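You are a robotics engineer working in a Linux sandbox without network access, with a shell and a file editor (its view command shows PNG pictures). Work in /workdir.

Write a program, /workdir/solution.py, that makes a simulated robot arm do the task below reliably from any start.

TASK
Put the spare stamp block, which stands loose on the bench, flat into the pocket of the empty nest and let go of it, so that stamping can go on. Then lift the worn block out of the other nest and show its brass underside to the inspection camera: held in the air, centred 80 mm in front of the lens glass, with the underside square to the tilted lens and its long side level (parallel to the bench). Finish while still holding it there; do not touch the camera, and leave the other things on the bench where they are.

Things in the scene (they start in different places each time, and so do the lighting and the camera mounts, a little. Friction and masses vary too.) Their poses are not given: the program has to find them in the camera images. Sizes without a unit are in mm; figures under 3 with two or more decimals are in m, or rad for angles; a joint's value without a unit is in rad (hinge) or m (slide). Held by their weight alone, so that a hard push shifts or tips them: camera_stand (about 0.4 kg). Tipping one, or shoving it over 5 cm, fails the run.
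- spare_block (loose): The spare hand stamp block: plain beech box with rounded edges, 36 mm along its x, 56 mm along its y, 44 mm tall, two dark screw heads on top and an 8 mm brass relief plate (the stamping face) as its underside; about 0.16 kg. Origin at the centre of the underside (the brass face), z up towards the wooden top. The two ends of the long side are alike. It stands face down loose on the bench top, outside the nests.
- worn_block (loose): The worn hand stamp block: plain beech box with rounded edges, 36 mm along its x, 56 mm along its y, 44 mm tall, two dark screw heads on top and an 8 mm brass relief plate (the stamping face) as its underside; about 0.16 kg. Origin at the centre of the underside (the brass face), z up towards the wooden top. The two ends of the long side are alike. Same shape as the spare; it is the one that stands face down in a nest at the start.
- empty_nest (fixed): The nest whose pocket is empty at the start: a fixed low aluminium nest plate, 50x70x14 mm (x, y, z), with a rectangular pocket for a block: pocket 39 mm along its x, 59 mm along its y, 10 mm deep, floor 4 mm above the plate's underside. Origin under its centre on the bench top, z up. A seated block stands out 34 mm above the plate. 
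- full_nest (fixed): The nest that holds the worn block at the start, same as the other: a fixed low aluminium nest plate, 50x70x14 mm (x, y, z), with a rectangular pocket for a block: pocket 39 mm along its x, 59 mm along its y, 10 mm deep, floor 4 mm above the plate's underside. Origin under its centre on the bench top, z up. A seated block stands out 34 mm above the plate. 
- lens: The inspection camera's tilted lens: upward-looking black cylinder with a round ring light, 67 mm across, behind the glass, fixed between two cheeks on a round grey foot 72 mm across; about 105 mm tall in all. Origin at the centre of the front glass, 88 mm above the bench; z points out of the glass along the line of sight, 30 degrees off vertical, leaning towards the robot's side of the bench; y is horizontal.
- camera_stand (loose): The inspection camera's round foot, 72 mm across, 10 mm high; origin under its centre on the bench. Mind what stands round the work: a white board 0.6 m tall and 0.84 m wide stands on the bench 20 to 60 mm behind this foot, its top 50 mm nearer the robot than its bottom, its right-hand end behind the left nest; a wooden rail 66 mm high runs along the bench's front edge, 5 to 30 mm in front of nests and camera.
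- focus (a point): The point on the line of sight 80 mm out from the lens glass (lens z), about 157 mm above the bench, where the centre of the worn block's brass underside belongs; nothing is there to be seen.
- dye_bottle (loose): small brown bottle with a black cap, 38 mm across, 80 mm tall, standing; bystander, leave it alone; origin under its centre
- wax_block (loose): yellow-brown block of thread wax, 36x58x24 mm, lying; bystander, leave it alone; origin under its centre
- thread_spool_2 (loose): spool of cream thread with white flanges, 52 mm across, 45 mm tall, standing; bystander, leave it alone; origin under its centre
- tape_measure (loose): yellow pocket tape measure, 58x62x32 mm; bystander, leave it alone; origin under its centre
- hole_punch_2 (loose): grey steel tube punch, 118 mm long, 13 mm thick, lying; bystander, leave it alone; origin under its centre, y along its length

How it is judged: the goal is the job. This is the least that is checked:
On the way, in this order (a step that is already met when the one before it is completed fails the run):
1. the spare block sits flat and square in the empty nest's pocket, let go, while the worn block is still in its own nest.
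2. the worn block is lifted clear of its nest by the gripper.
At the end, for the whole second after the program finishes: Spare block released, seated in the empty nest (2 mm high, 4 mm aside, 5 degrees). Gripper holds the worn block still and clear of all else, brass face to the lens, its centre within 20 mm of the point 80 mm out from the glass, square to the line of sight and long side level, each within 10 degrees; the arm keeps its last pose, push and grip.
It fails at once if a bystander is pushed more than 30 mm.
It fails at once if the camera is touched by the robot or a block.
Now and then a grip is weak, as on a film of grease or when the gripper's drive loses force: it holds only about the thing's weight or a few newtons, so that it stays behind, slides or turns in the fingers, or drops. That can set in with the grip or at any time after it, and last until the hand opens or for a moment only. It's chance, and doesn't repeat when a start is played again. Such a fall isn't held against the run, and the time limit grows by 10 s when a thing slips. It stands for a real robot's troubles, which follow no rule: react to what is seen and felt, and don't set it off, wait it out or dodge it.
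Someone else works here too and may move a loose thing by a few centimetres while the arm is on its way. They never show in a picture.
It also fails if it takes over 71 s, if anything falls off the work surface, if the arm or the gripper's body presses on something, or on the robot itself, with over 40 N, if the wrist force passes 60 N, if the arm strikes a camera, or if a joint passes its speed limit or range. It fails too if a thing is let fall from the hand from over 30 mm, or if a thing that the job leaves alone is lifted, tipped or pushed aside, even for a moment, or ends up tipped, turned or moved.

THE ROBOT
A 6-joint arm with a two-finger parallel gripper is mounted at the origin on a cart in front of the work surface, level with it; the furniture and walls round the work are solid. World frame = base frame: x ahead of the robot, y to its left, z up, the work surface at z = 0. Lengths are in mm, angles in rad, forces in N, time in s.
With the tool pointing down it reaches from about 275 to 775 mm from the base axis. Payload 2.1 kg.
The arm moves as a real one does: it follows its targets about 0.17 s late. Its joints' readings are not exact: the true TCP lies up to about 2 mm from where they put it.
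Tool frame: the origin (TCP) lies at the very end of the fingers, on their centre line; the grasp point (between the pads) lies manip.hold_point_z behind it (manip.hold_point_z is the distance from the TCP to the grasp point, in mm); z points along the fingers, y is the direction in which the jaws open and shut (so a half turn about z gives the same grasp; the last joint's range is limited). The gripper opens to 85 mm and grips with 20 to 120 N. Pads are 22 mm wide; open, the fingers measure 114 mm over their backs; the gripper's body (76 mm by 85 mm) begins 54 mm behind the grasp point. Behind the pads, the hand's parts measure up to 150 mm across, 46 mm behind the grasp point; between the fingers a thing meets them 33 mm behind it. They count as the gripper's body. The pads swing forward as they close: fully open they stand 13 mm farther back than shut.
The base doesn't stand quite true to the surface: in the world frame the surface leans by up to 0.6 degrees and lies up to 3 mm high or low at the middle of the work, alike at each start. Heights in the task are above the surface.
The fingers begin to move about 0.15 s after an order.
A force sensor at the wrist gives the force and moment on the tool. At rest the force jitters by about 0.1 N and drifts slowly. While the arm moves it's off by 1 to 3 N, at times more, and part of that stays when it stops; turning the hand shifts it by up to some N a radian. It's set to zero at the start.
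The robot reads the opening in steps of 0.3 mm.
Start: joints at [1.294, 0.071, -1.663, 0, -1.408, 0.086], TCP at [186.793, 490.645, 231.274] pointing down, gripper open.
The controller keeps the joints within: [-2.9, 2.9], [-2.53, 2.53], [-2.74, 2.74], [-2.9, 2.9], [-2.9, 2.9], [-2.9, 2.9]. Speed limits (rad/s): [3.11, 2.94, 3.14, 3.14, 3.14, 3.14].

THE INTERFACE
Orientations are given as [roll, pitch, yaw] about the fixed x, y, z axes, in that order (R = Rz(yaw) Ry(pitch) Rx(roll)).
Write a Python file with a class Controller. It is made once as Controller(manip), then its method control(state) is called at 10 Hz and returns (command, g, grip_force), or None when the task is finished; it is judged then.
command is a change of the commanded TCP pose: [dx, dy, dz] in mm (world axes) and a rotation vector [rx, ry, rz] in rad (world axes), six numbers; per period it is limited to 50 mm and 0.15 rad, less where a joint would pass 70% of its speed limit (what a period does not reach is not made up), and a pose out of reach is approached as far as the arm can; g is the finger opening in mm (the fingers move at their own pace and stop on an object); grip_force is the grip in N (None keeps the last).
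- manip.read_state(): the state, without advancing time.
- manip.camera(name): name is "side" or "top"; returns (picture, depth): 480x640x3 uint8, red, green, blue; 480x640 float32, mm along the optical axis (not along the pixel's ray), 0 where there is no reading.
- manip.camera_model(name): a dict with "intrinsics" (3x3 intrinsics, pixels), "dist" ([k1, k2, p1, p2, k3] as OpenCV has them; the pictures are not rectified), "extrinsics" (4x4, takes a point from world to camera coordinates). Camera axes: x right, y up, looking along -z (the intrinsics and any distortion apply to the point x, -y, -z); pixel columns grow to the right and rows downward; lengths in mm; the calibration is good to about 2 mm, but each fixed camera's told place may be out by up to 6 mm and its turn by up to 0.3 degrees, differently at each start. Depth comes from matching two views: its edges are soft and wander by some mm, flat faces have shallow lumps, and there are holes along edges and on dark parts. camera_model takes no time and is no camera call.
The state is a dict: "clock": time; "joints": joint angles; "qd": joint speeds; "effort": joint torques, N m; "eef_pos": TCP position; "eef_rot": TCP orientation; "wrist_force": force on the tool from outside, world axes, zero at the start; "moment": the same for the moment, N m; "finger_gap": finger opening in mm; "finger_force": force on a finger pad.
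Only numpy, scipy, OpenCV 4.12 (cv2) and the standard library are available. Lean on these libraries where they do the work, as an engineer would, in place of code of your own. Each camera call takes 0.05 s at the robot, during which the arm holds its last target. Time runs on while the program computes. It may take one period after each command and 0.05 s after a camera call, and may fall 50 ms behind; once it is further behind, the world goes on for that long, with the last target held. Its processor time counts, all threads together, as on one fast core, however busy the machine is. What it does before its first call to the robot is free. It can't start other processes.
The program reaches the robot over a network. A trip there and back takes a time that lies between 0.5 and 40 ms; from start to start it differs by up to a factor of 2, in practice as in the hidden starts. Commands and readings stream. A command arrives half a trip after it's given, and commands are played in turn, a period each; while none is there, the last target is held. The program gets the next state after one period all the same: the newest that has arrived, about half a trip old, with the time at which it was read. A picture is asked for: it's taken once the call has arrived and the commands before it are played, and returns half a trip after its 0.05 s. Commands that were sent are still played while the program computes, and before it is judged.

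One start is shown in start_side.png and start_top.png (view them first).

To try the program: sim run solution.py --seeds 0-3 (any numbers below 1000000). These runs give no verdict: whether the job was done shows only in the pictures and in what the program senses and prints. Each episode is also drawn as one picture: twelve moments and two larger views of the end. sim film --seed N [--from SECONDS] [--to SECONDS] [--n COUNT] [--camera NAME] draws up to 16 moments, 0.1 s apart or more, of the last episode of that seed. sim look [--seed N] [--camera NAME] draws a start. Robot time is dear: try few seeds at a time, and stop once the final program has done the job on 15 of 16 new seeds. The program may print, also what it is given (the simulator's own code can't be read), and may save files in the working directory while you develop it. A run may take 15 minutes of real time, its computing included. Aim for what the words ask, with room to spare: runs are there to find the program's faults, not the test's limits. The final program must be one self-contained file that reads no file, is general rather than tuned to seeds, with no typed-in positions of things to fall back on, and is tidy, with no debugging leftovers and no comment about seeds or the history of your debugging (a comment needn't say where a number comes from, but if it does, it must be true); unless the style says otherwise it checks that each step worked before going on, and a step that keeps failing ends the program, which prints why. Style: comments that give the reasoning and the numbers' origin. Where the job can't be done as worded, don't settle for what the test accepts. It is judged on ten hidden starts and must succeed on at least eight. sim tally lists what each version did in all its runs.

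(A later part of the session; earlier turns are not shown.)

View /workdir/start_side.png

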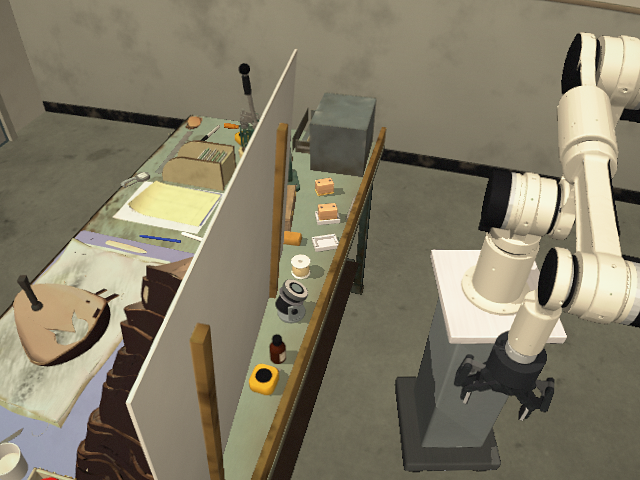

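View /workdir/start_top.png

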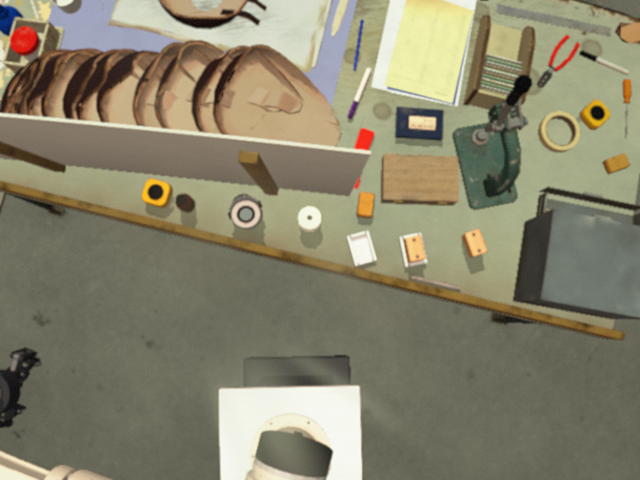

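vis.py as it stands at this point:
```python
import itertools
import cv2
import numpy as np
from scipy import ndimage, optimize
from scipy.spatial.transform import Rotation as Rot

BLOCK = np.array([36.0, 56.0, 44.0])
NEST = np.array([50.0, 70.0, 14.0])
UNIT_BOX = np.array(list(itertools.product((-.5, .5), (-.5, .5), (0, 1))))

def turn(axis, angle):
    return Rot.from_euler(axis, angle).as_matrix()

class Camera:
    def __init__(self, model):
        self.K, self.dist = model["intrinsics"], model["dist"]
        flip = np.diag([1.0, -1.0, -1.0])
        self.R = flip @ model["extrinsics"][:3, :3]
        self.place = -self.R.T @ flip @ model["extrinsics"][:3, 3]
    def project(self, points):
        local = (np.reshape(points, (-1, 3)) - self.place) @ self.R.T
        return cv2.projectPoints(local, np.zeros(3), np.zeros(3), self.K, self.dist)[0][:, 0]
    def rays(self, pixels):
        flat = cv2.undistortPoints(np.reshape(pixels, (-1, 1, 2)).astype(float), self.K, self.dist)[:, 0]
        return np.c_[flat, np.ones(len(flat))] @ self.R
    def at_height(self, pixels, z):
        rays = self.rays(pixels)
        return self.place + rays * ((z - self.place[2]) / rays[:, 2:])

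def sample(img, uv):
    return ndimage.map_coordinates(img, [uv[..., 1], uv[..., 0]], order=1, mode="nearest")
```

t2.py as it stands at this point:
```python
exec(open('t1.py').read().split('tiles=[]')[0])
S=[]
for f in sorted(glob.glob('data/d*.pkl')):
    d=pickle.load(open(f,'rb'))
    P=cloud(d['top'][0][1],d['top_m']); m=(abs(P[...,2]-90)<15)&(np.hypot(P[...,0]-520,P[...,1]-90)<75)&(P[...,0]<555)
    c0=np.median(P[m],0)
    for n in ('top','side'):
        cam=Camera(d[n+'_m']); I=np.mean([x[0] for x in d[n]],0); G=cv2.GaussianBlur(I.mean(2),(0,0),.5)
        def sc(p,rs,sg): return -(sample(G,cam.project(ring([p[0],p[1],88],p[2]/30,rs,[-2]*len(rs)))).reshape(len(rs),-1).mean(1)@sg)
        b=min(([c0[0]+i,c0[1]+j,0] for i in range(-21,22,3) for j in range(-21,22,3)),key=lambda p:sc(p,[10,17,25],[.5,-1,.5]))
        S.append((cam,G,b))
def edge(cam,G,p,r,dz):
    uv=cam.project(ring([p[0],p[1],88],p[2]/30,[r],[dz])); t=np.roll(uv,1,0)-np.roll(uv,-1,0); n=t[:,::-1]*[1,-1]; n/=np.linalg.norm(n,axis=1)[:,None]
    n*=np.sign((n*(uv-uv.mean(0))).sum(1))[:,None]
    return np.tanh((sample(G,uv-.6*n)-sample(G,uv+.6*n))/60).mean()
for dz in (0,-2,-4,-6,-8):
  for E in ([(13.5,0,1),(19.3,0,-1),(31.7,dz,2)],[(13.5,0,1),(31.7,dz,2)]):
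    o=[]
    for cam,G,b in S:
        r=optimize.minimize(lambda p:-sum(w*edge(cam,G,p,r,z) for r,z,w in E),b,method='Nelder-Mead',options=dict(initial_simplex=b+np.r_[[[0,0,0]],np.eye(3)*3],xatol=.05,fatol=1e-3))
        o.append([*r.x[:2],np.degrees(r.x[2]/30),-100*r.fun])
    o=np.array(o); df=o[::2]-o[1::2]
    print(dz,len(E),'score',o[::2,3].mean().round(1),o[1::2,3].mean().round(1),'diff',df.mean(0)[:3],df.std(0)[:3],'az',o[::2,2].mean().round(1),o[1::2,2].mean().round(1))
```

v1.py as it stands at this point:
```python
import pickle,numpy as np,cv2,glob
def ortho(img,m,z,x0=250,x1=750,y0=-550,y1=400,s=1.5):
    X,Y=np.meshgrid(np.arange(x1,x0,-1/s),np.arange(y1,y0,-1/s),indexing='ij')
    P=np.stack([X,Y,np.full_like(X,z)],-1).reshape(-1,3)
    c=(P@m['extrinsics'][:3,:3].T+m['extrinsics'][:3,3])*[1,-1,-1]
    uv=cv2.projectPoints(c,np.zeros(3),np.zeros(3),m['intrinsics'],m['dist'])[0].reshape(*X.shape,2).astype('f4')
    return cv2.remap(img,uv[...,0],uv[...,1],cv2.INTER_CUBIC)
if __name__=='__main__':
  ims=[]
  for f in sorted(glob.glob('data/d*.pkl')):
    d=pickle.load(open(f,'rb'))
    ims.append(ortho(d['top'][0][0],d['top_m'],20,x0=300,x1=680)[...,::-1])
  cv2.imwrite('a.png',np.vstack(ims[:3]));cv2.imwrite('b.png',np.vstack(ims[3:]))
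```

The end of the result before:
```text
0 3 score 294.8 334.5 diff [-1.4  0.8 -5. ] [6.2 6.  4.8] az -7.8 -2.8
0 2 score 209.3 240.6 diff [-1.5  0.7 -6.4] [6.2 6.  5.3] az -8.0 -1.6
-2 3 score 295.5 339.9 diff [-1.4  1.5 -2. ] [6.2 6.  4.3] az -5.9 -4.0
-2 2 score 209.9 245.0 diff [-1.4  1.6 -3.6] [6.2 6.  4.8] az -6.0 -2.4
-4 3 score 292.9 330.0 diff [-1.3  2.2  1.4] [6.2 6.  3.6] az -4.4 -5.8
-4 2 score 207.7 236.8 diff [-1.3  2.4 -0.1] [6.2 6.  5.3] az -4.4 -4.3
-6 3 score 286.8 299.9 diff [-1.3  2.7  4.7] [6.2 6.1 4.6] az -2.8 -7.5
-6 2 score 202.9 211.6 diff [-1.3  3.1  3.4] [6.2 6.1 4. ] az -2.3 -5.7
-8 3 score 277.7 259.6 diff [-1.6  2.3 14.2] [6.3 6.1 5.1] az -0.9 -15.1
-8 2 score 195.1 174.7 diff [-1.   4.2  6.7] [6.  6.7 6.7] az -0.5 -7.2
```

```bash
cd /workdir; cat > vis.py <<'E'
import itertools

import cv2
import numpy as np
from scipy import ndimage, optimize
from scipy.spatial.transform import Rotation as Rot

BLOCK = np.array([56.0, 36.0, 44.0])
NEST = np.array([70.0, 50.0, 14.0])
POCKET = np.array([59.0, 39.0])
FLOOR = 4.0
LENS_HEIGHT, LENS_TILT, FOCUS = 88.0, np.radians(30), 80.0
REACH = (275.0, 700.0)
UNIT_BOX = np.array(list(itertools.product((-.5, .5), (-.5, .5), (0, 1))))
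UP = np.array([0.0, 0.0, 1.0])


class Failure(Exception):
    pass


def pose(xyz=(0, 0, 0), yaw=0.0, pitch=0.0, roll=0.0):
    T = np.eye(4)
    T[:3, :3] = Rot.from_euler("xyz", [roll, pitch, yaw]).as_matrix()
    T[:3, 3] = xyz
    return T


def shifted(T, offset):
    return pose(offset) @ T


def apply(T, points):
    return points @ T[:3, :3].T + T[:3, 3]


def heading(T):
    return (np.arctan2(T[1, 0], T[0, 0]) + np.pi / 2) % np.pi - np.pi / 2


def sample(image, uv):
    return ndimage.map_coordinates(image, [uv[..., 1], uv[..., 0]], order=1, mode="nearest")


def climb(score, start, steps):
    start = np.asarray(start, float)
    steps = np.asarray(steps, float)
    n = len(start)
    best = optimize.minimize(lambda x: -score(start + x * steps), np.zeros(n), method="Nelder-Mead",
                             options=dict(initial_simplex=np.r_[np.zeros((1, n)), np.eye(n)] - 1 / (n + 1),
                                          xatol=0.04, fatol=1.0, maxfev=60 * n))
    return start + best.x * steps, -best.fun


def grid(half, step):
    line = np.arange(-half, half + step / 2, step)
    return np.array(list(itertools.product(line, line)))


class Camera:
    def __init__(self, model):
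        self.K, self.dist = model["intrinsics"], model["dist"]
        flip = np.diag([1.0, -1.0, -1.0])
        self.R = flip @ model["extrinsics"][:3, :3]
        self.place = -self.R.T @ flip @ model["extrinsics"][:3, 3]
        self.bench_tint = None

    def project(self, points):
        local = (np.reshape(points, (-1, 3)) - self.place) @ self.R.T
        return cv2.projectPoints(local, np.zeros(3), np.zeros(3), self.K, self.dist)[0][:, 0]

    def rays(self, pixels):
        flat = cv2.undistortPoints(np.reshape(pixels, (-1, 1, 2)).astype(float), self.K, self.dist)[:, 0]
        return np.c_[flat, np.ones(len(flat))] @ self.R

    def at_height(self, pixel, z):
        ray = self.rays(pixel)[0]
        return self.place + ray * (z - self.place[2]) / ray[2]


class View:
    def __init__(self, camera, frames):
        self.camera = camera
        colour = sum(f[0].astype(np.float32) for f in frames) / len(frames)
        self.depth = sum(f[1] for f in frames) / np.maximum(sum((f[1] > 0).astype(np.float32) for f in frames), 1)
        self.grey = cv2.GaussianBlur(cv2.cvtColor(colour, cv2.COLOR_RGB2GRAY), (0, 0), 0.5)
        r, g, b = cv2.split(cv2.log(colour + 8))
        if camera.bench_tint is None:
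            v, u = np.mgrid[:480:6, :640:6].reshape(2, -1)
            points = self.points(u, v)
            bench = in_reach(points) & (abs(points[:, 2]) < 15)
            camera.bench_tint = [np.median(c[v[bench], u[bench]]) for c in (r - b, g - b)]
        self.warm = r - b - camera.bench_tint[0]
        self.cues = {
            "beech": cv2.GaussianBlur(np.clip(self.warm, 0.03, 0.33) / 0.3, (0, 0), 0.6),
            "metal": cv2.GaussianBlur(np.clip(camera.bench_tint[1] - (g - b), 0, 0.18) / 0.18, (0, 0), 0.6)}
        orange = cv2.dilate(cv2.morphologyEx((self.warm > 0.62).astype(np.uint8), cv2.MORPH_OPEN, np.ones((3, 3))), np.ones((5, 5)))
        self.usable = (1 - orange).astype(np.float32)

    def points(self, u, v):
        return self.camera.place + self.camera.rays(np.c_[u, v]) * self.depth[v, u, None]

    def blobs(self, mask, area):
        mask = cv2.morphologyEx(mask.astype(np.uint8), cv2.MORPH_OPEN, np.ones((3, 3)))
        count, labels, stats, _ = cv2.connectedComponentsWithStats(mask)
        for i in np.flatnonzero((stats[:, 4] > area[0]) & (stats[:, 4] < area[1])):
            x, y, w, h = stats[i, :4]
            v, u = np.nonzero(labels[y:y + h, x:x + w] == i)
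            u, v = u + x, v + y
            seen = self.depth[v, u] > 0
            if seen.sum() > 20:
                points = self.points(u[seen], v[seen])
                if in_reach(np.median(points, axis=0)):
                    yield np.c_[u, v], np.percentile(points[:, 2], 65)

    def outline(self, T, size):
        corners = cv2.convexHull(self.camera.project(apply(T, UNIT_BOX * size)).astype(np.float32))[:, 0]
        sides = np.roll(corners, -1, axis=0) - corners
        lengths = np.linalg.norm(sides, axis=1) + 1e-6
        along = np.linspace(0.1, 0.9, 14)
        points = (corners[:, None] + along[:, None] * sides[:, None]).reshape(-1, 2)
        normals = np.repeat(sides[:, ::-1] * [1, -1] / lengths[:, None], len(along), axis=0)
        return points, normals, np.repeat(lengths / lengths.sum() / len(along), len(along))

    def match(self, T, size, cue, slide=np.zeros((1, 2)), span=0.8):
        points, normals, weights = self.outline(T, size)
        points = points + slide[:, None]
        inside, outside = sample(self.cues[cue], points + span * np.array([-1, 1])[:, None, None, None] * normals)
        return ((inside - outside) * sample(self.usable, points)) @ weights

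    def fit_level(self, guess, size, cue, search=0, yaws=(0.0,)):
        centre = self.camera.project(guess[:3, 3])[0]
        z = guess[2, 3]
        slides = grid(search, 1.0)
        tries = [(self.match(guess @ pose(yaw=a), size, cue, slides, 1.5), a) for a in yaws]
        scores, yaw = max(tries, key=lambda t: t[0].max())
        x, y, _ = self.camera.at_height(centre + slides[scores.argmax()], z)
        (x, y, yaw), score = climb(lambda p: self.match(pose([p[0], p[1], z], p[2]), size, cue)[0],
                                   [x, y, heading(guess) + yaw], [2, 2, 0.07])
        return pose([x, y, z], yaw), score


def in_reach(points):
    radius = np.hypot(points[..., 0], points[..., 1])
    return (radius > REACH[0]) & (radius < REACH[1]) & (points[..., 0] > 0)


def footprint(view, pixels, z):
    rays = view.camera.rays(pixels)
    flat = view.camera.place[:2] + rays[:, :2] * (z - view.camera.place[2]) / rays[:, 2:]
    centre, (a, b), angle = cv2.minAreaRect(flat.astype(np.float32))
    return np.array(centre), np.radians(angle if a > b else angle + 90), np.array([max(a, b), min(a, b)])


def find_blocks(top):
    found = []
    for pixels, z in top.blobs(top.warm > 0.15, (250, 900)):
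        centre, yaw, size = footprint(top, pixels, 30.0)
        if 22 < z < 75 and np.median(top.warm[pixels[:, 1], pixels[:, 0]]) < 0.65 and np.all(abs(size - BLOCK[:2] - 4) < 14):
            found.append(top.fit_level(pose([*centre, 0], yaw), BLOCK, "beech", 2))
    return [T for T, score in sorted(found, key=lambda f: -f[1])]


def find_empty_nest(top):
    found = []
    for pixels, z in top.blobs(top.cues["metal"] > 0.45, (450, 1200)):
        centre, yaw, size = footprint(top, pixels, 10.0)
        if -15 < z < 28 and np.all(abs(size - NEST[:2]) < 12) and len(pixels) > 0.7 * cv2.contourArea(cv2.convexHull(pixels)):
            found.append(top.fit_level(pose([*centre, 0], yaw), NEST, "metal", 2))
    if not found:
        raise Failure("no empty nest in the top picture")
    return max(found, key=lambda f: f[1])[0]


def lens_pose(x, y, yaw):
    return pose([x, y, LENS_HEIGHT], yaw, -LENS_TILT)


CIRCLE = np.array([[np.cos(a), np.sin(a), 0] for a in np.linspace(0, 2 * np.pi, 32, endpoint=False)])
LENS_EDGES = ((13.5, 0.0, 0.25), (19.3, 0.0, -0.25), (31.7, -2.5, 0.5))


def lens_match(view, T, slide=np.zeros((1, 2)), span=1.6):
    rings = np.array([[CIRCLE * (r + side * span) + z * UP for r, z, _ in LENS_EDGES] for side in (-1, 1)])
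    pixels = view.camera.project(apply(T, rings)).reshape(2, len(LENS_EDGES), 1, -1, 2)
    inside, outside = sample(view.grey, pixels + slide[:, None])
    return np.array(LENS_EDGES)[:, 2] @ np.tanh((inside - outside) / 60).mean(axis=-1)


def fit_lens(view, guess, search):
    slides = grid(search, 1.0)
    best = slides[lens_match(view, guess, slides, 2.5).argmax()]
    x, y, _ = view.camera.at_height(view.camera.project(guess[:3, 3])[0] + best, LENS_HEIGHT)
    p, score = climb(lambda p: lens_match(view, lens_pose(*p))[0], [x, y, heading(guess)], [2, 2, 0.2])
    return lens_pose(*p), score


def find_lens(top):
    v, u = np.mgrid[:480:3, :640:3].reshape(2, -1)
    points = top.points(u, v)
    keep = in_reach(points) & (abs(points[:, 2] - LENS_HEIGHT) < 18)
    pixels = np.c_[u, v][keep]
    typical = lens_pose(*np.median(points[keep, :2], axis=0), 0)
    scores = lens_match(top, typical, pixels - top.camera.project(typical[:3, 3]), 3.0)
    x, y, _ = top.camera.at_height(pixels[scores.argmax()], LENS_HEIGHT)
    return fit_lens(top, lens_pose(x, y, 0), 2)
E
cat > t3.py <<'E'
from vis import *
import pickle,glob,time
cv2.setNumThreads(1)
np.set_printoptions(precision=1,suppress=True,linewidth=220)
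def draw(v,I,items,sl,k=4):
    im=cv2.resize(I[...,::-1],None,fx=k,fy=k,interpolation=cv2.INTER_CUBIC)
    for T,s in items:
        for p in v.outline(T,s)[0][::2]: cv2.circle(im,tuple(int(round(x)) for x in (p+.5)*k-.5),1,(255,0,0),-1)
    return im[sl[0]*k:sl[1]*k,sl[2]*k:sl[3]*k]
if __name__=='__main__':
  a=[];b=[]
  for f in sorted(glob.glob('data/d*.pkl')):
    d=pickle.load(open(f,'rb')); t=time.process_time()
    top,side=[View(Camera(d[n+'_m']),d[n][:3]) for n in ('top','side')]
    t1=time.process_time()-t
    bl=find_blocks(top); ne=find_empty_nest(top); le,ls=find_lens(top)
    bl.sort(key=lambda T:T[1,3]); bl[1],_=top.fit_level(shifted(bl[1],[0,0,4]),BLOCK,'beech')
    it=[(bl[0],BLOCK,'beech'),(bl[1],BLOCK,'beech'),(ne,NEST,'metal')]
    l2,ls2=fit_lens(side,le,8); df=l2[:3,3]-le[:3,3]
    s=[side.fit_level(shifted(T,df),z,c,3) for T,z,c in it]
    print(f[5:-4],len(bl),'%.2f %.2f'%(t1,time.process_time()-t),'lens %.2f %.2f'%(ls,ls2),df[:2],*[np.r_[(S[0]-T)[:2,3]-df[:2],np.degrees(heading(S[0])-heading(T)),S[1]*10,top.match(T,z,c)*10] for S,(T,z,c) in zip(s,it)])
    a.append(draw(top,d['top'][0][0],[x[:2] for x in it],(215,285,335,505)))
    b.append(draw(side,d['side'][0][0],[(S[0],x[1]) for S,x in zip(s,it)],(170,265,295,355)))
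  cv2.imwrite('a.png',np.vstack([np.hstack(a[i:i+2]) for i in range(0,10,2)]))
  cv2.imwrite('b.png',np.vstack([np.hstack(b[i:i+7]) for i in range(0,21,7)]))
E
OMP_NUM_THREADS=1 OPENBLAS_NUM_THREADS=1 python3 t3.py
```

View /workdir/a.png

View /workdir/b.png

```text
d00 2 0.02 0.09 lens 0.82 0.77 [  2.9 -10.3] [-0.3 -1.2 -5.8  6.6  6.6] [-0.5 -5.1 -4.   5.3  6.2] [-2.1  0.2  0.7  3.4  3.6]
d01 2 0.02 0.09 lens 0.77 0.86 [ 0.5 -0.1] [-2.5 -3.3 -0.3  6.6  6.5] [-1.8 -1.3 -0.7  5.2  5. ] [-2.4 -1.1 -0.3  3.7  3.4]
d02 2 0.01 0.08 lens 0.81 0.87 [-7.3  8.2] [ 2.7  5.7 -2.7  6.5  6.6] [ 1.1 -4.5  4.   4.6  6.1] [ 1.4  3.7 -0.1  4.7  3.8]
d03 2 0.01 0.09 lens 0.80 0.82 [1.7 8.8] [3.  7.9 3.7 6.5 6.5] [1.2 2.3 8.7 3.8 6.4] [ 3.   6.2 -0.3  5.2  3.5]
d04 2 0.01 0.08 lens 0.83 0.81 [ 1.  -0.3] [2.1 0.9 3.5 5.6 5.2] [-2.3 -6.5  4.2  4.6  4.2] [ 1.7  0.5 -0.1  5.5  4.7]
d05 2 0.01 0.08 lens 0.83 0.82 [5.9 0.6] [3.2 3.7 1.5 6.  5.5] [ 1.  -4.3 -0.5  5.   3.7] [1.2 0.1 0.9 5.4 5.3]
d40585 2 0.01 0.09 lens 0.81 0.87 [-1.6  0.2] [ 1.1  1.3 -5.3  6.6  6. ] [-0.7  1.6  8.4  4.9  4.2] [ 0.9  0.6 -1.8  4.3  4.2]
d41734 2 0.01 0.08 lens 0.77 0.88 [-8.7 -5.4] [ 0.2  1.  -0.4  7.   6.6] [ 0.  -3.  -1.1  5.6  5.8] [0.4 0.6 0.1 4.5 3.9]
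d42769 2 0.01 0.08 lens 0.82 0.81 [  7.8 -15. ] [ 0.7 -2.9 -4.7  6.4  6. ] [-2.1 -7.4  2.1  4.9  3.7] [ 1.6 -2.1 -0.6  5.2  5. ]
d42855 2 0.01 0.07 lens 0.78 0.82 [ 6.7 -7.8] [ 0.8  2.9 -1.5  6.5  6.4] [-0.7  3.6 -4.4  5.2  5.8] [ 0.8  1.4 -1.3  5.2  4.5]
d46169 2 0.01 0.09 lens 0.75 0.79 [  3.1 -11. ] [ 0.4 -3.  -0.9  6.8  5.9] [-0.3 -8.7  2.4  5.2  4.6] [ 0.4 -2.3  0.2  5.4  4.2]
d48042 2 0.01 0.08 lens 0.79 0.85 [-3.2  0.2] [-1.3  2.1  6.4  6.5  4.9] [-2.6 -5.4  4.5  4.8  5.5] [-0.8  1.3  0.4  5.6  5.1]
d50125 2 0.01 0.08 lens 0.76 0.88 [ 3.6 -5.7] [0.4 1.2 5.4 6.7 6.2] [-2.9 -4.4  8.8  5.2  4.2] [-0.3  1.3  1.3  4.7  4.4]
d57731 2 0.01 0.08 lens 0.83 0.74 [ 6.4 -1. ] [-0.2  0.4 -2.2  6.6  6.4] [ 0.3  2.8 -1.5  5.1  4.2] [-0.2 -0.1  0.3  4.5  4.7]
d62633 2 0.01 0.09 lens 0.77 0.73 [17.  -2.1] [1.5 0.3 2.1 6.8 6.7] [ 1.1 -5.8  3.   5.4  6.3] [10.  -3.5  1.9  3.5  2.6]
d64536 2 0.01 0.08 lens 0.82 0.81 [-2.   0.7] [1.1 3.6 3.9 6.5 5.6] [ 1.   0.8 -7.5  4.8  3.9] [ 0.8  1.  -1.2  4.8  4.5]
d67137 2 0.01 0.08 lens 0.79 0.77 [-0.5  5.8] [ 2.   2.9 -3.7  6.3  6.5] [-0.9 -5.7  3.2  5.1  5.7] [1.1 2.  0.5 4.9 4.3]
d74100 2 0.01 0.08 lens 0.81 0.86 [ 7.8 -0.2] [ 0.8  0.5 -1.   6.8  5.8] [-0.1 -2.7  0.9  6.3  5.5] [ 0.  -0.1  0.7  3.1  2.5]
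d77698 2 0.01 0.08 lens 0.81 0.82 [ 0.6 -3.6] [ 2.8 -1.5  3.   6.7  6.1] [-1.  -6.7  7.1  5.1  4. ] [ 0.8 -1.1  0.   4.2  3.5]
d80264 2 0.01 0.08 lens 0.74 0.81 [-12.7  -4.8] [ 1.4  4.8 -1.8  6.4  6.5] [0.6 1.4 6.6 4.6 6.3] [ 0.7  3.2 -0.1  4.8  3.5]
Traceback (most recent call last):
  File "/workdir/t3.py", line 17, in <module>
    bl.sort(key=lambda T:T[1,3]); bl[1],_=top.fit_level(shifted(bl[1],[0,0,4]),BLOCK,'beech')
                                                                ~~^^^
IndexError: list index out of range
```

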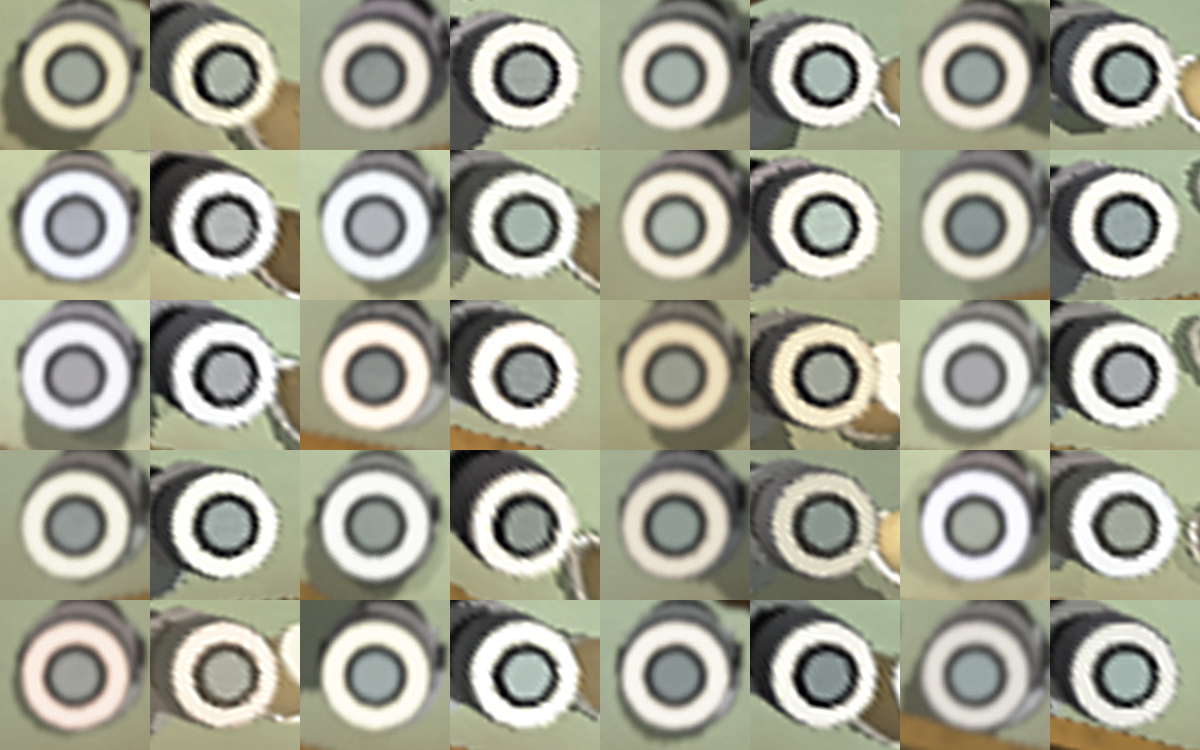

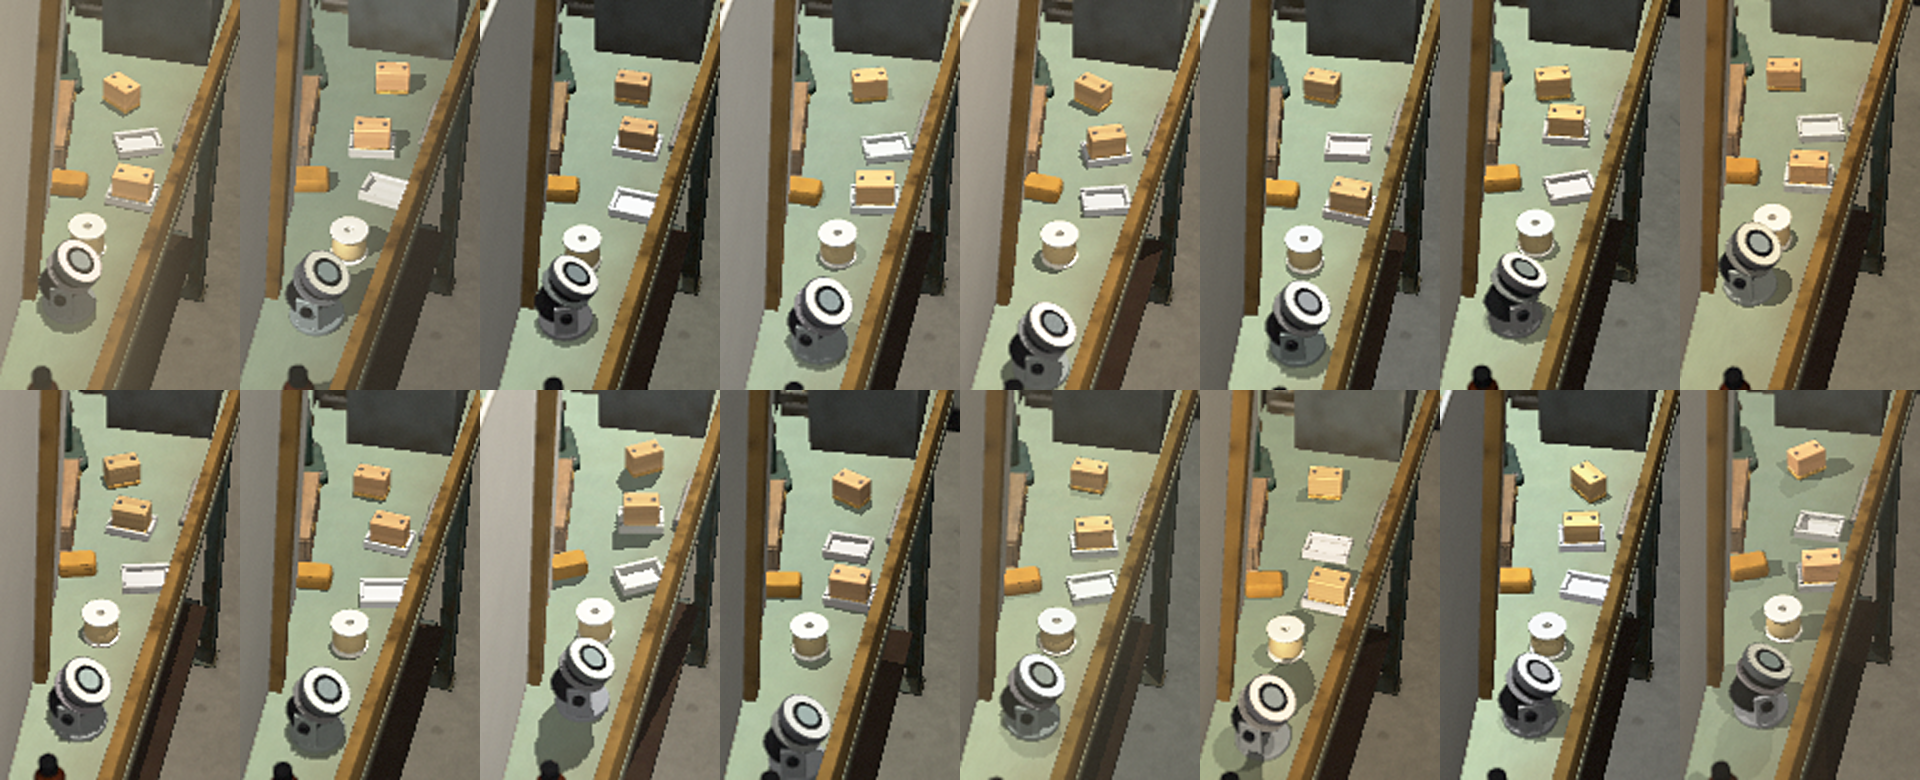

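```bash
cd /workdir; cat > t4.py <<'E'
from t3 import *
a=[];b=[]
for f in ['d87258','d62633','d00','d03','d48042','d74100']:
    d=pickle.load(open(f'data/{f}.pkl','rb'))
    top,side=[View(Camera(d[n+'_m']),d[n][:3]) for n in ('top','side')]
    bl=find_blocks(top); ne=find_empty_nest(top); le,ls=find_lens(top)
    it=[(x,BLOCK,'beech') for x in bl]+[(ne,NEST,'metal')]
    l2,ls2=fit_lens(side,le,8); df=l2[:3,3]-le[:3,3]
    s=[side.fit_level(shifted(T,df),z,c,3) for T,z,c in it]
    def ims(v,n): return [d[n][0][0]]+[np.dstack([(v.cues[c]*200*(.3+.7*v.usable)+40*v.usable).astype('u1')]*3) for c in ('beech','metal')]
    a.append(np.hstack([draw(top,I,[x[:2] for x in it],(220,280,345,500)) for I in ims(top,'top')]))
    b.append(np.vstack([draw(side,I,[(S[0],x[1]) for S,x in zip(s,it)],(170,265,295,355),5) for I in ims(side,'side')]))
cv2.imwrite('a.png',np.vstack(a));cv2.imwrite('b.png',np.hstack(b))
E
python3 t4.py
```

View /workdir/a.png

View /workdir/b.png

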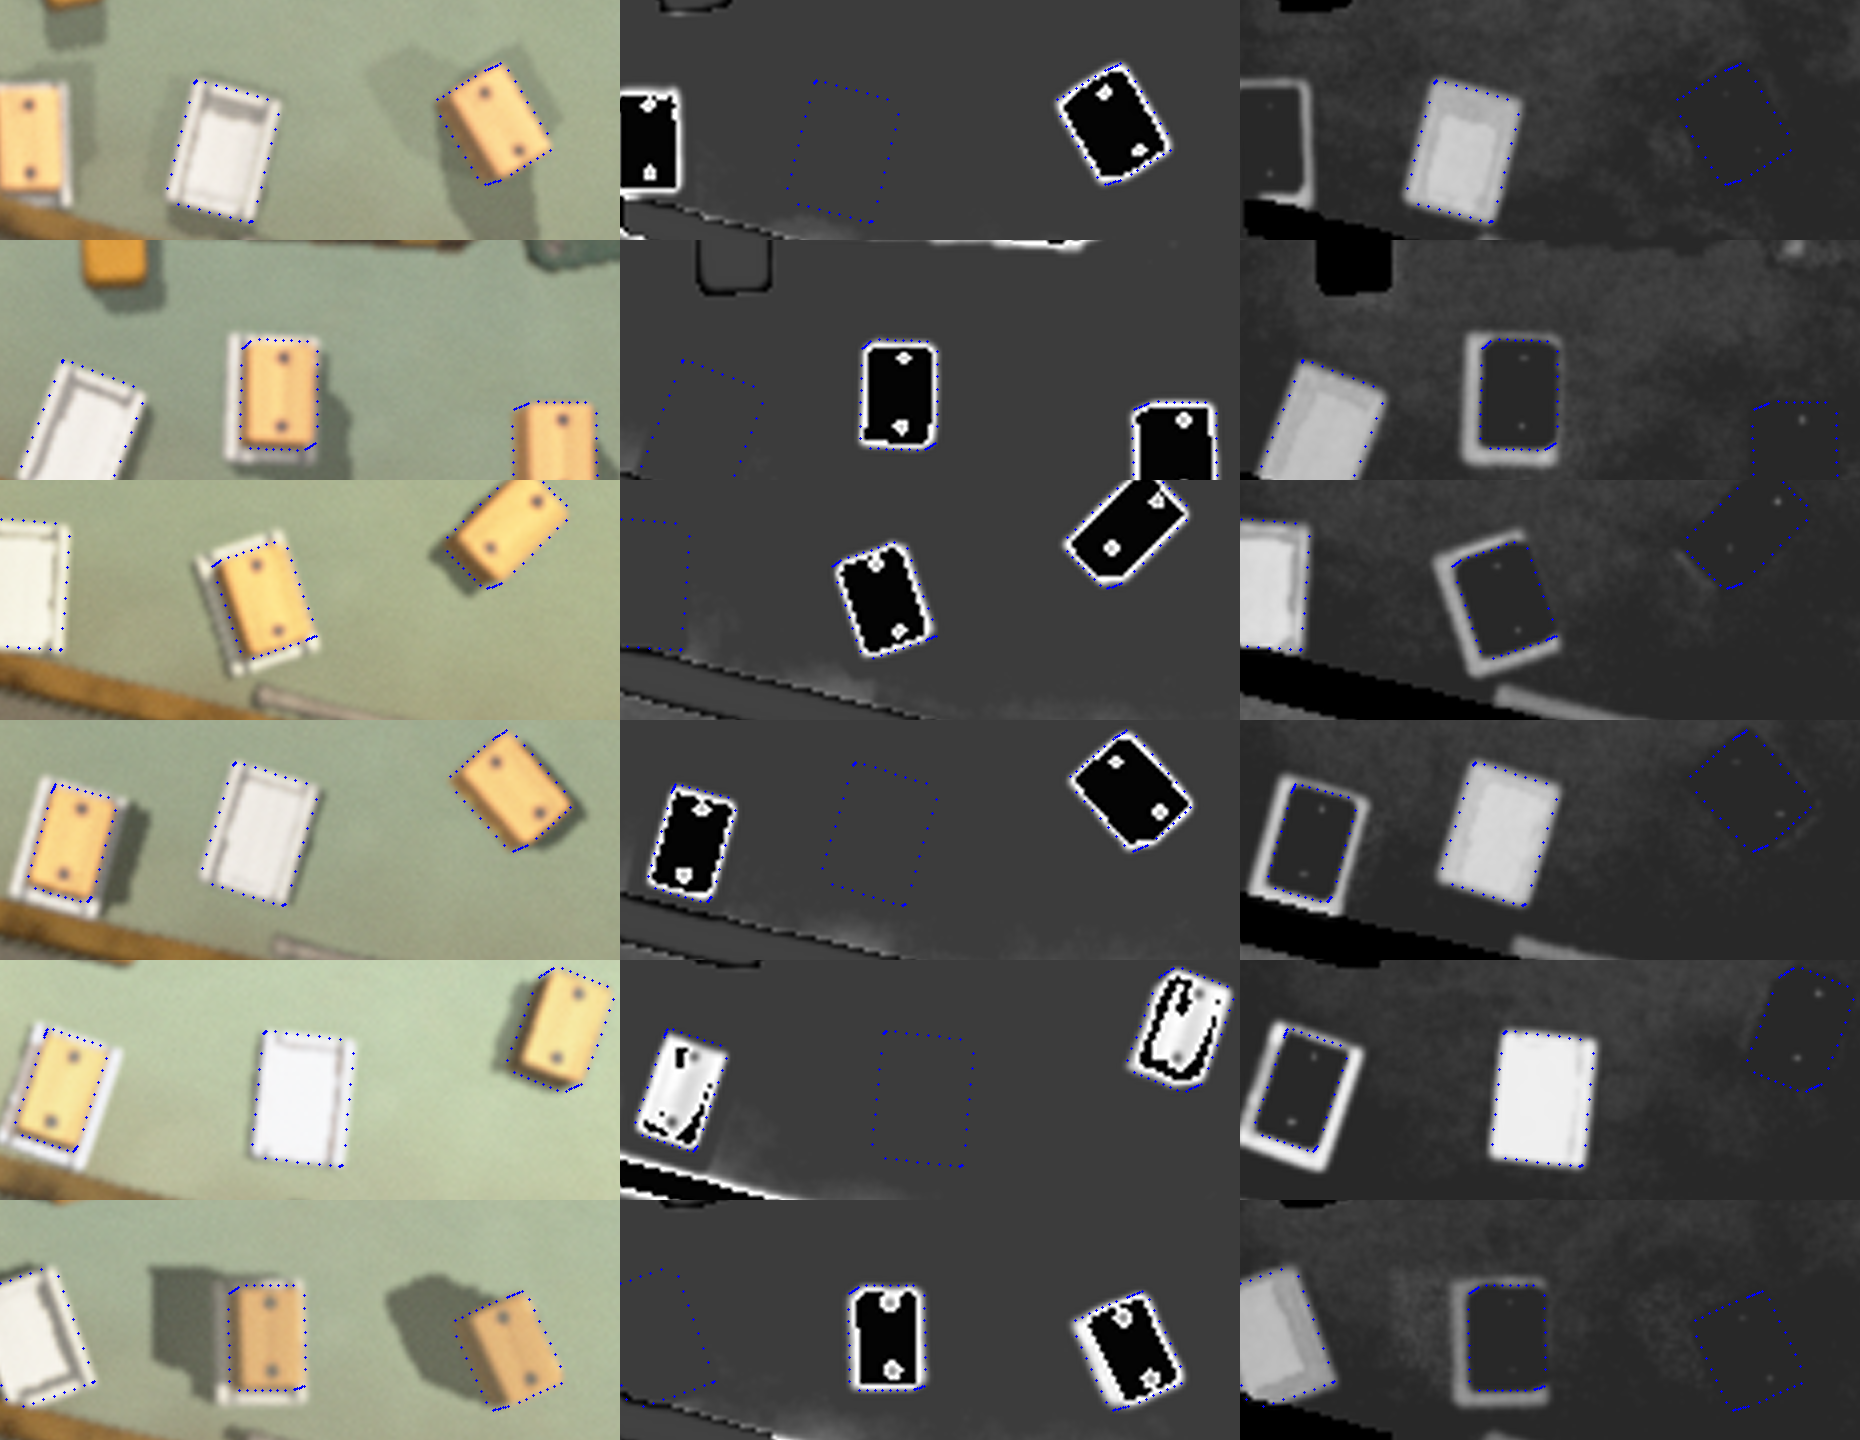

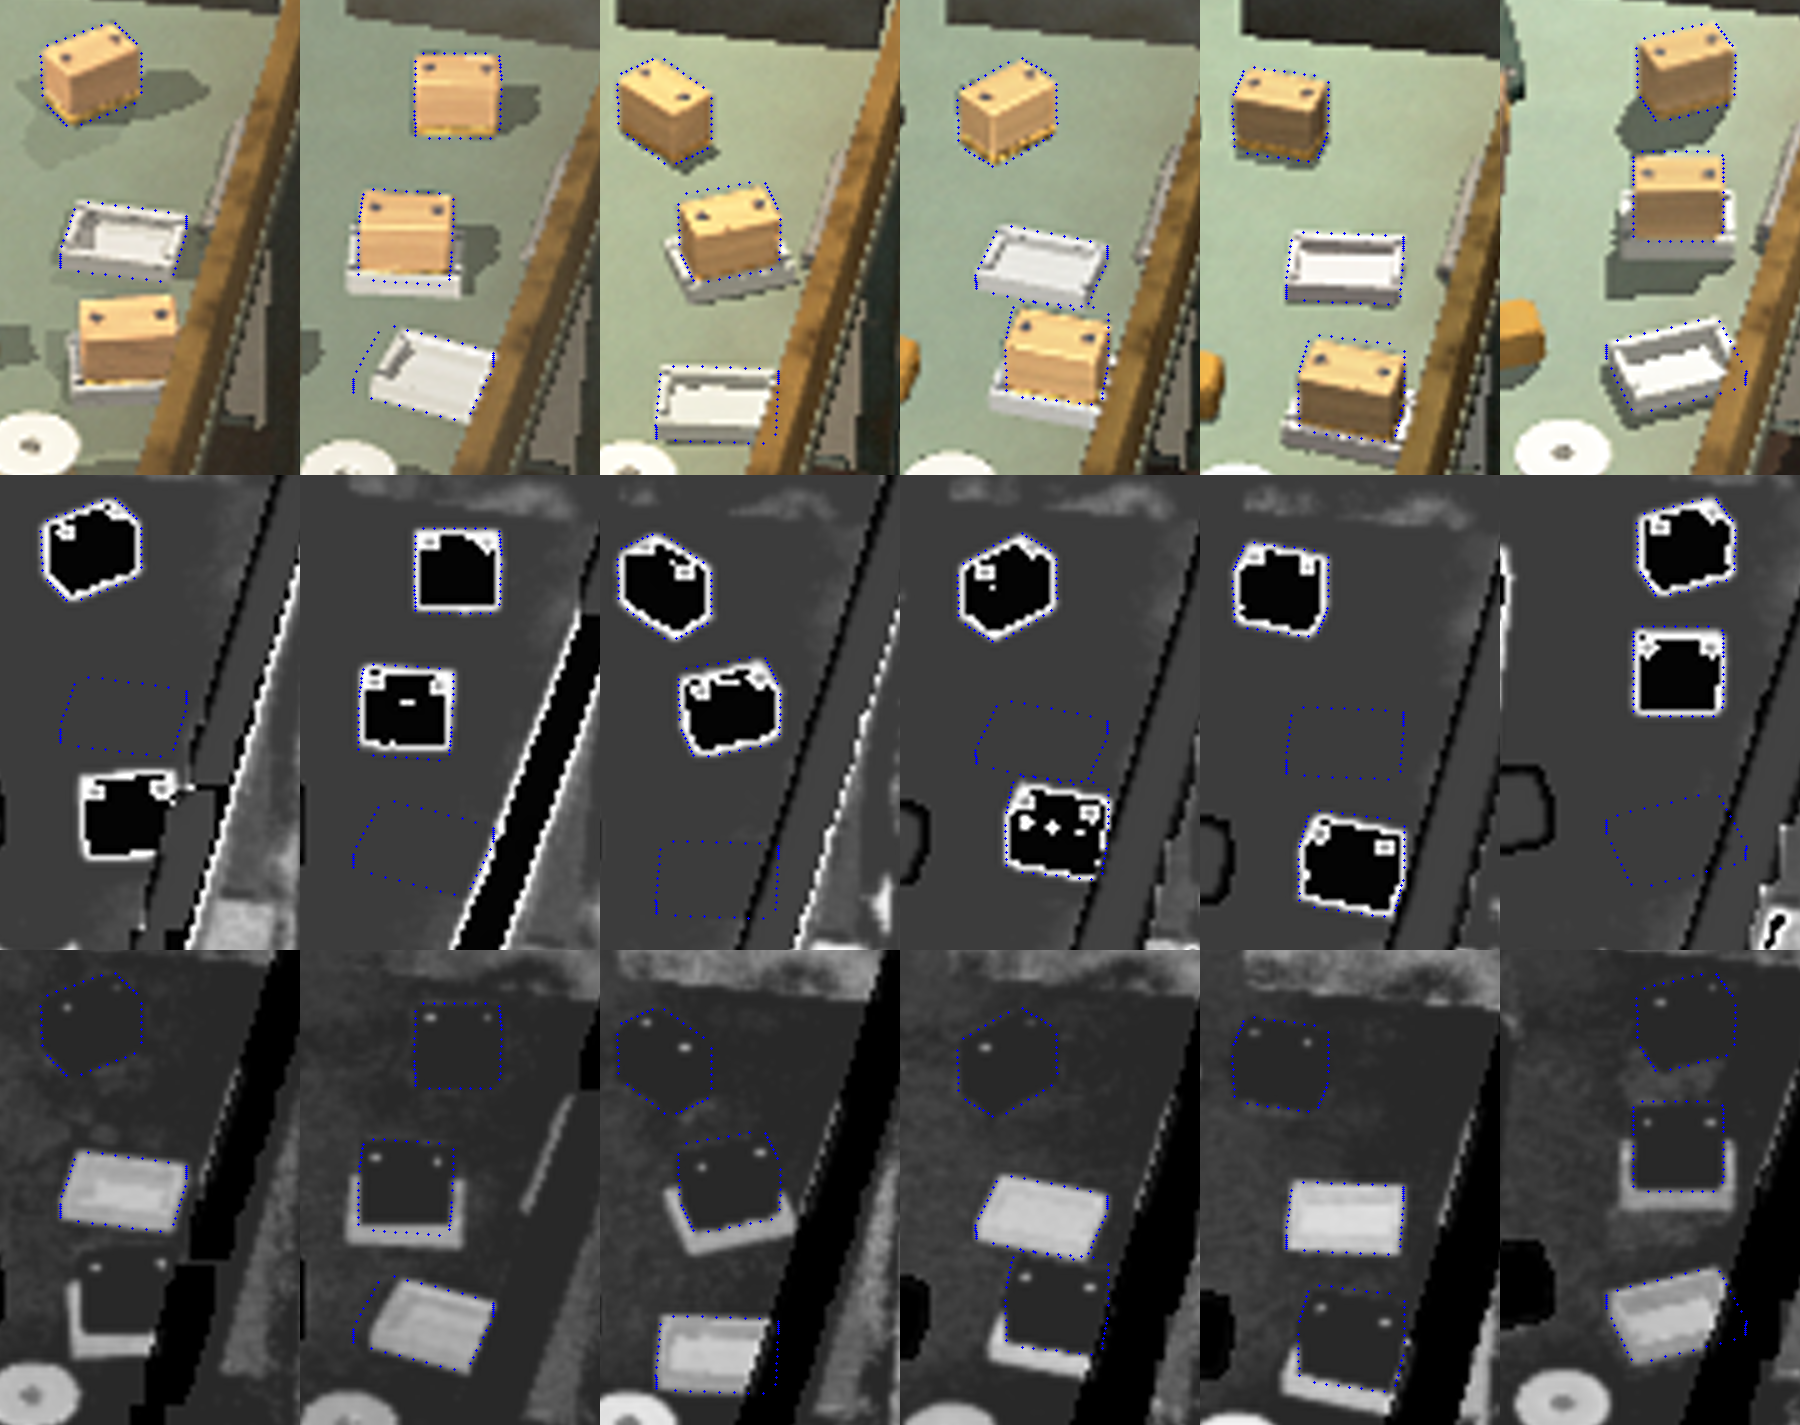

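```bash
cd /workdir; python3 - <<'E'
s=open('vis.py').read()
s=s.replace("cv2.MORPH_OPEN, np.ones((3, 3)))\n        count","cv2.MORPH_OPEN, cv2.getStructuringElement(cv2.MORPH_ELLIPSE, (11, 11)))\n        count")
s=s.replace("(self.warm > 0.62)","(g - b - camera.bench_tint[1] > 0.26)")
s=s.replace("top.blobs(top.warm > 0.15, (250, 900))","top.blobs(cv2.morphologyEx((top.warm > 0.13).astype(np.uint8), cv2.MORPH_CLOSE, np.ones((3, 3))), (250, 900))")
open('vis.py','w').write(s)
E
cat > t5.py <<'E'
from t3 import *
V=[]
for f in sorted(glob.glob('data/d*.pkl')):
    d=pickle.load(open(f,'rb'))
    top,side=[View(Camera(d[n+'_m']),d[n][:3]) for n in ('top','side')]
    bl=find_blocks(top); ne=find_empty_nest(top); le,ls=find_lens(top)
    bl.sort(key=lambda T:T[1,3]); l2,ls2=fit_lens(side,le,8); df=l2[:3,3]-le[:3,3]
    V.append((top,side,bl,ne,df)); assert len(bl)==2,f
    for v in (side,):
        L=np.log(d['side'][0][0]+8.); gb=L[...,1]-L[...,2]-v.camera.bench_tint[1]
        p=v.camera.project(shifted(bl[0],df+[0,0,24])[:3,3])[0].round().astype(int)
        rail=v.camera.project(np.array([405,-150,60.])+df)[0].round().astype(int)
        print(f, np.percentile(gb[p[1]-5:p[1]+5,p[0]-6:p[0]+6],[50,95])*100, np.percentile(gb[rail[1]-5:rail[1]+5,rail[0]-10:rail[0]+10],[75,90])*100)
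def run(name,get,size,z,cue):
    o=[]
    for top,side,bl,ne,df in V:
        T=get(bl,ne).copy();T[2,3]=z
        A,sa=top.fit_level(T,size,cue,1);B,sb=side.fit_level(shifted(A,df),size,cue,3)
        o.append([*((B-A)[:2,3]-df[:2]),np.degrees(heading(B)-heading(A)),sa*100,sb*100])
    o=np.array(o);print(name,size,z,o.mean(0),o.std(0)[:3],abs(o).max(0)[:3])
for sh in (0,1,2):
  for dz in (0,1,2):
    run('spare',lambda b,n:b[0],BLOCK-[sh,sh,dz],dz/2,'beech')
for sh in (0,1,2):
  for z in (10,12,14):
    run('worn',lambda b,n:b[1],np.array([56-sh,36-sh,47.5-z]),z,'beech')
for sh in (-1,0,1): run('nest',lambda b,n:n,NEST-[sh,sh,0],0,'metal')
E
python3 t5.py
```

```bash
cd /workdir; mkdir -p rec; cat > exp1.py <<'E'
import sys,pickle; sys.path.insert(0,'/workdir')
from vis import *
FL=pose(roll=np.pi)
class Controller:
    def __init__(s,m):
        s.m=m; s.g=85; s.f=60; s.log=[]; s.pics=[]; s.job=s.run(); s.tag=''
    def control(s,st):
        s.st=st; s.log.append((s.tag,st,getattr(s,'cmd',None)))
        try: return next(s.job),s.g,s.f
        except StopIteration:
            pickle.dump((s.log,s.pics,s.mod,s.info),open('/workdir/rec/e%d.pkl'%int(abs(s.mod['top']['extrinsics'][0,3])*1000),'wb'))
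    def meas(s):
        return pose(s.st['eef_pos'],*s.st['eef_rot'][::-1])@FL
    def step(s,T):
        c=np.r_[T[:3,3]-s.cmd[:3,3],Rot.from_matrix(T[:3,:3]@s.cmd[:3,:3].T).as_rotvec()]; s.cmd=T; yield c
    def wait(s,n):
        for _ in range(n): yield np.zeros(6)
    def move(s,T,v=300):
        A=s.cmd; r=Rot.from_matrix(T[:3,:3]@A[:3,:3].T).as_rotvec(); d=T[:3,3]-A[:3,3]
        n=int(np.ceil(10*max(1.5*np.linalg.norm(d)/v,1.5*np.linalg.norm(r)/1.0,np.sqrt(6*np.linalg.norm(d)/1000),.3)))
        for k in range(1,n+1):
            u=k/n;u=u*u*(3-2*u); B=np.eye(4);B[:3,:3]=Rot.from_rotvec(r*u).as_matrix()@A[:3,:3];B[:3,3]=A[:3,3]+u*d
            yield from s.step(B)
    def snap(s,tag):
        s.pics.append((tag,s.meas(),s.st['finger_gap'],{n:s.m.camera(n) for n in ('side','top')}))
    def probe(s,d,v,mx,th=4):
        f0=s.st['wrist_force'].copy(); p0=s.meas()
        for k in range(int(mx/v*10)):
            yield from s.step(shifted(s.cmd,d*v/10))
            if -(s.st['wrist_force']-f0)@d>th: break
        yield from s.wait(5)
        print(s.tag,'travel',(s.meas()-p0)[:3,3],'F',s.st['wrist_force']-f0,'cmd-meas',(s.cmd-s.meas())[:3,3])
    def run(s):
        np.set_printoptions(precision=2,suppress=True)
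        s.cmd=s.meas(); s.mod={n:s.m.camera_model(n) for n in ('top','side')}
        fr={n:[s.m.camera(n) for _ in range(3)] for n in s.mod}
        top,side=[View(Camera(s.mod[n]),fr[n]) for n in ('top','side')]
        s.pics.append(('start',s.meas(),85,{n:fr[n][0] for n in fr}))
        bl=find_blocks(top); ne=find_empty_nest(top); le,ls=find_lens(top)
        bl.sort(key=lambda T:T[1,3]); l2,ls2=fit_lens(side,le,8); df=(l2[:3,3]-le[:3,3])/2
        sp,wo,ne=[pose(T[:3,3]+df,heading(T)) for T in (*bl,ne)]; le=shifted(l2,-df); s.info=(sp,wo,ne,le,df)
        print(df,[(T[:3,3],np.degrees(heading(T))) for T in (sp,wo,ne,le)])
        s.tag='go'; yield from s.move(shifted(sp,[0,0,130]),450); yield from s.wait(4); s.snap('hover')
        s.g=72; s.tag='down'; yield from s.move(shifted(sp,[0,0,17])); yield from s.wait(4); s.snap('open')
        s.g=0; s.tag='close'; yield from s.wait(12); s.snap('closed')
        H=pose([0,0,17]); s.tag='lift'
        yield from s.move(shifted(s.cmd,[0,0,65])); yield from s.wait(3); s.snap('lifted')
        yield from s.move(shifted(ne,[0,0,65])@H); yield from s.wait(3); s.snap('over')
        yield from s.move(shifted(ne,[0,0,24])@H); yield from s.wait(3); s.snap('low')
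        C=pose([-28,-18,0]); tilt=pose(pitch=-np.radians(7),roll=np.radians(10))
        yield from s.move(ne@pose([-29.5+9,-19.5+9,18])@tilt@np.linalg.inv(C)@H); yield from s.wait(4)
        corner=lambda: (np.linalg.inv(ne)@s.meas()@np.linalg.inv(H)@C)[:3,3]
        s.tag='pz'; yield from s.probe(-UP,6,20); print(corner())
        yield from s.move(shifted(s.meas(),[0,0,1.2])); yield from s.wait(3)
        s.tag='py'; yield from s.probe(-ne[:3,1],6,22); cy=corner(); print(cy)
        yield from s.move(shifted(s.meas(),ne[:3,1]*1.5)); yield from s.wait(3)
        s.tag='px'; yield from s.probe(-ne[:3,0],6,22); cx=corner(); print(cx); s.snap('corner')
        s.tag='level'; goal=ne@pose([cx[0]+29.5-.5,cy[1]+19.5-.7,17])@H
        yield from s.move(shifted(s.meas(),ne[:3,0]*1.5+[0,0,6])); yield from s.move(goal); yield from s.wait(3)
        s.tag='in'; yield from s.probe(-UP,8,20); print(corner()); mid=shifted(s.meas(),[0,0,2])
        if corner()[2]<9:
          for ax,sg in ((0,1),(0,-1),(1,1),(1,-1)):
            yield from s.move(mid); yield from s.wait(3)
            s.tag='w%d%d'%(ax,sg); yield from s.probe(ne[:3,ax]*sg,4,5)
          yield from s.move(shifted(mid,[0,0,-1.5])); yield from s.wait(2)
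        s.tag='rel'; s.g=72; yield from s.wait(8)
        yield from s.move(shifted(s.cmd,[0,0,70])); yield from s.wait(2); s.snap('released')
        yield from s.move(shifted(wo,[0,0,90])); yield from s.move(shifted(wo,[0,0,21])); yield from s.wait(3)
        s.g=0; s.tag='close2'; yield from s.wait(10); s.snap('closed2')
        s.tag='show'; yield from s.move(shifted(s.cmd,[0,0,80])); yield from s.wait(3); s.snap('lifted2')
        F=le@pose([0,0,80],np.pi/2)@H
        yield from s.move(shifted(s.cmd,[0,0,90])); yield from s.move(F); yield from s.wait(5); s.snap('final'); print(s.st['joints'])
E
sim run exp1.py --seeds 0-1
```

```text
data/d00.pkl [20.6 22.8] [36.1 40.3]
data/d01.pkl [16.7 19.2] [38.3 41.3]
data/d02.pkl [16.4 17.9] [39.1 41.7]
data/d03.pkl [21.5 23.3] [39.5 42.3]
data/d04.pkl [15.9 19.1] [35.5 38. ]
data/d05.pkl [16.5 20. ] [23.5 30.7]
data/d40585.pkl [19.2 22.3] [37.2 40.9]
data/d41734.pkl [21.3 23.9] [39.1 41.9]
data/d42769.pkl [21.2 25.1] [38.1 40.9]
data/d42855.pkl [19.3 21.8] [39.1 41.2]
data/d46169.pkl [18.6 21.5] [36.6 41.1]
data/d48042.pkl [17.8 20. ] [37.6 40.1]
data/d50125.pkl [18.4 20.6] [39.7 42. ]
data/d57731.pkl [21.3 23.3] [38.9 41.3]
data/d62633.pkl [19.3 20.8] [23.1 29.9]
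data/d64536.pkl [15.  18.8] [19.9 28. ]
data/d67137.pkl [14.7 19.8] [17.9 24.9]
data/d74100.pkl [18.8 22.1] [36.4 39.3]
data/d77698.pkl [17.4 20.9] [40.7 44. ]
data/d80264.pkl [18.  20.5] [40.8 43.6]
Traceback (most recent call last):
  File "/workdir/t5.py", line 8, in <module>
    V.append((top,side,bl,ne,df)); assert len(bl)==2,f
                                          ^^^^^^^^^^
AssertionError: data/d87258.pkl
```

```text
seed 0: ran (35.31 s, 0.05 s of it while the program computed)
  peaks (forces smoothed over 0.04 s; joint_speed as a share of its limit): {'wrist_N': 27.97, 'joint_speed': 0.45}
  printed:
    [-3.63  4.11  0.  ] [(array([ 435.61, -406.02,    0.  ]), np.float64(27.647392453060043)), (array([ 457.89, -164.98,    0.  ]), np.float64(-20.284233871681014)), (array([ 466.07, -268.57,    0.  ]), np.float64(7.521621127918475)), (array([528.8,  75.9,  88. ]), np.float64(-18.503712867370737))]
    pz travel [ -0.01  -0.42 -10.11] F [1.02 0.59 7.84] cmd-meas [-0.18 -0.16 -0.35]
    [-20.28 -10.36   8.13]
    py travel [  2.05 -13.07   0.63] F [-0.34  8.83  2.54] cmd-meas [ 0.28 -1.55 -0.07]
    [-20.37 -23.14   9.38]
    px travel [-20.13  -2.16   0.31] F [9.97 2.3  3.7 ] cmd-meas [-1.22 -0.22 -0.52]
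    [-40.66 -21.61   9.85]
    in travel [ 0.46 -0.34 -5.71] F [-2.23  3.95 20.8 ] cmd-meas [-0.35 -0.13 -1.7 ]
    [-39.28 -22.28  11.49]
    [ 0.52 -0.36 -2.31 -0.5  -0.89 -0.47]
seed 1: stopped at 9.02 s: the arm or the gripper's body pressed on something with over 40 N (arm wrist1 on picture_board_c0) (9.02 s, 0.06 s of it while the program computed)
  peaks (forces smoothed over 0.04 s; joint_speed as a share of its limit): {'wrist_N': 9.61, 'joint_speed': 0.42}
  printed:
    [ 1.44 -5.16  0.  ] [(array([ 479.29, -422.23,    0.  ]), np.float64(-47.348896624585684)), (array([ 441.46, -283.58,    0.  ]), np.float64(17.42361817911766)), (array([ 454.48, -149.16,    0.  ]), np.float64(-5.154386702242046)), (array([522.29,  53.2 ,  88.  ]), np.float64(8.655314988731035))]
seed 0 drawn, picture: /workdir/pics/film_24_0.png
seed 1 drawn, picture: /workdir/pics/film_24_1.png
2 run
```

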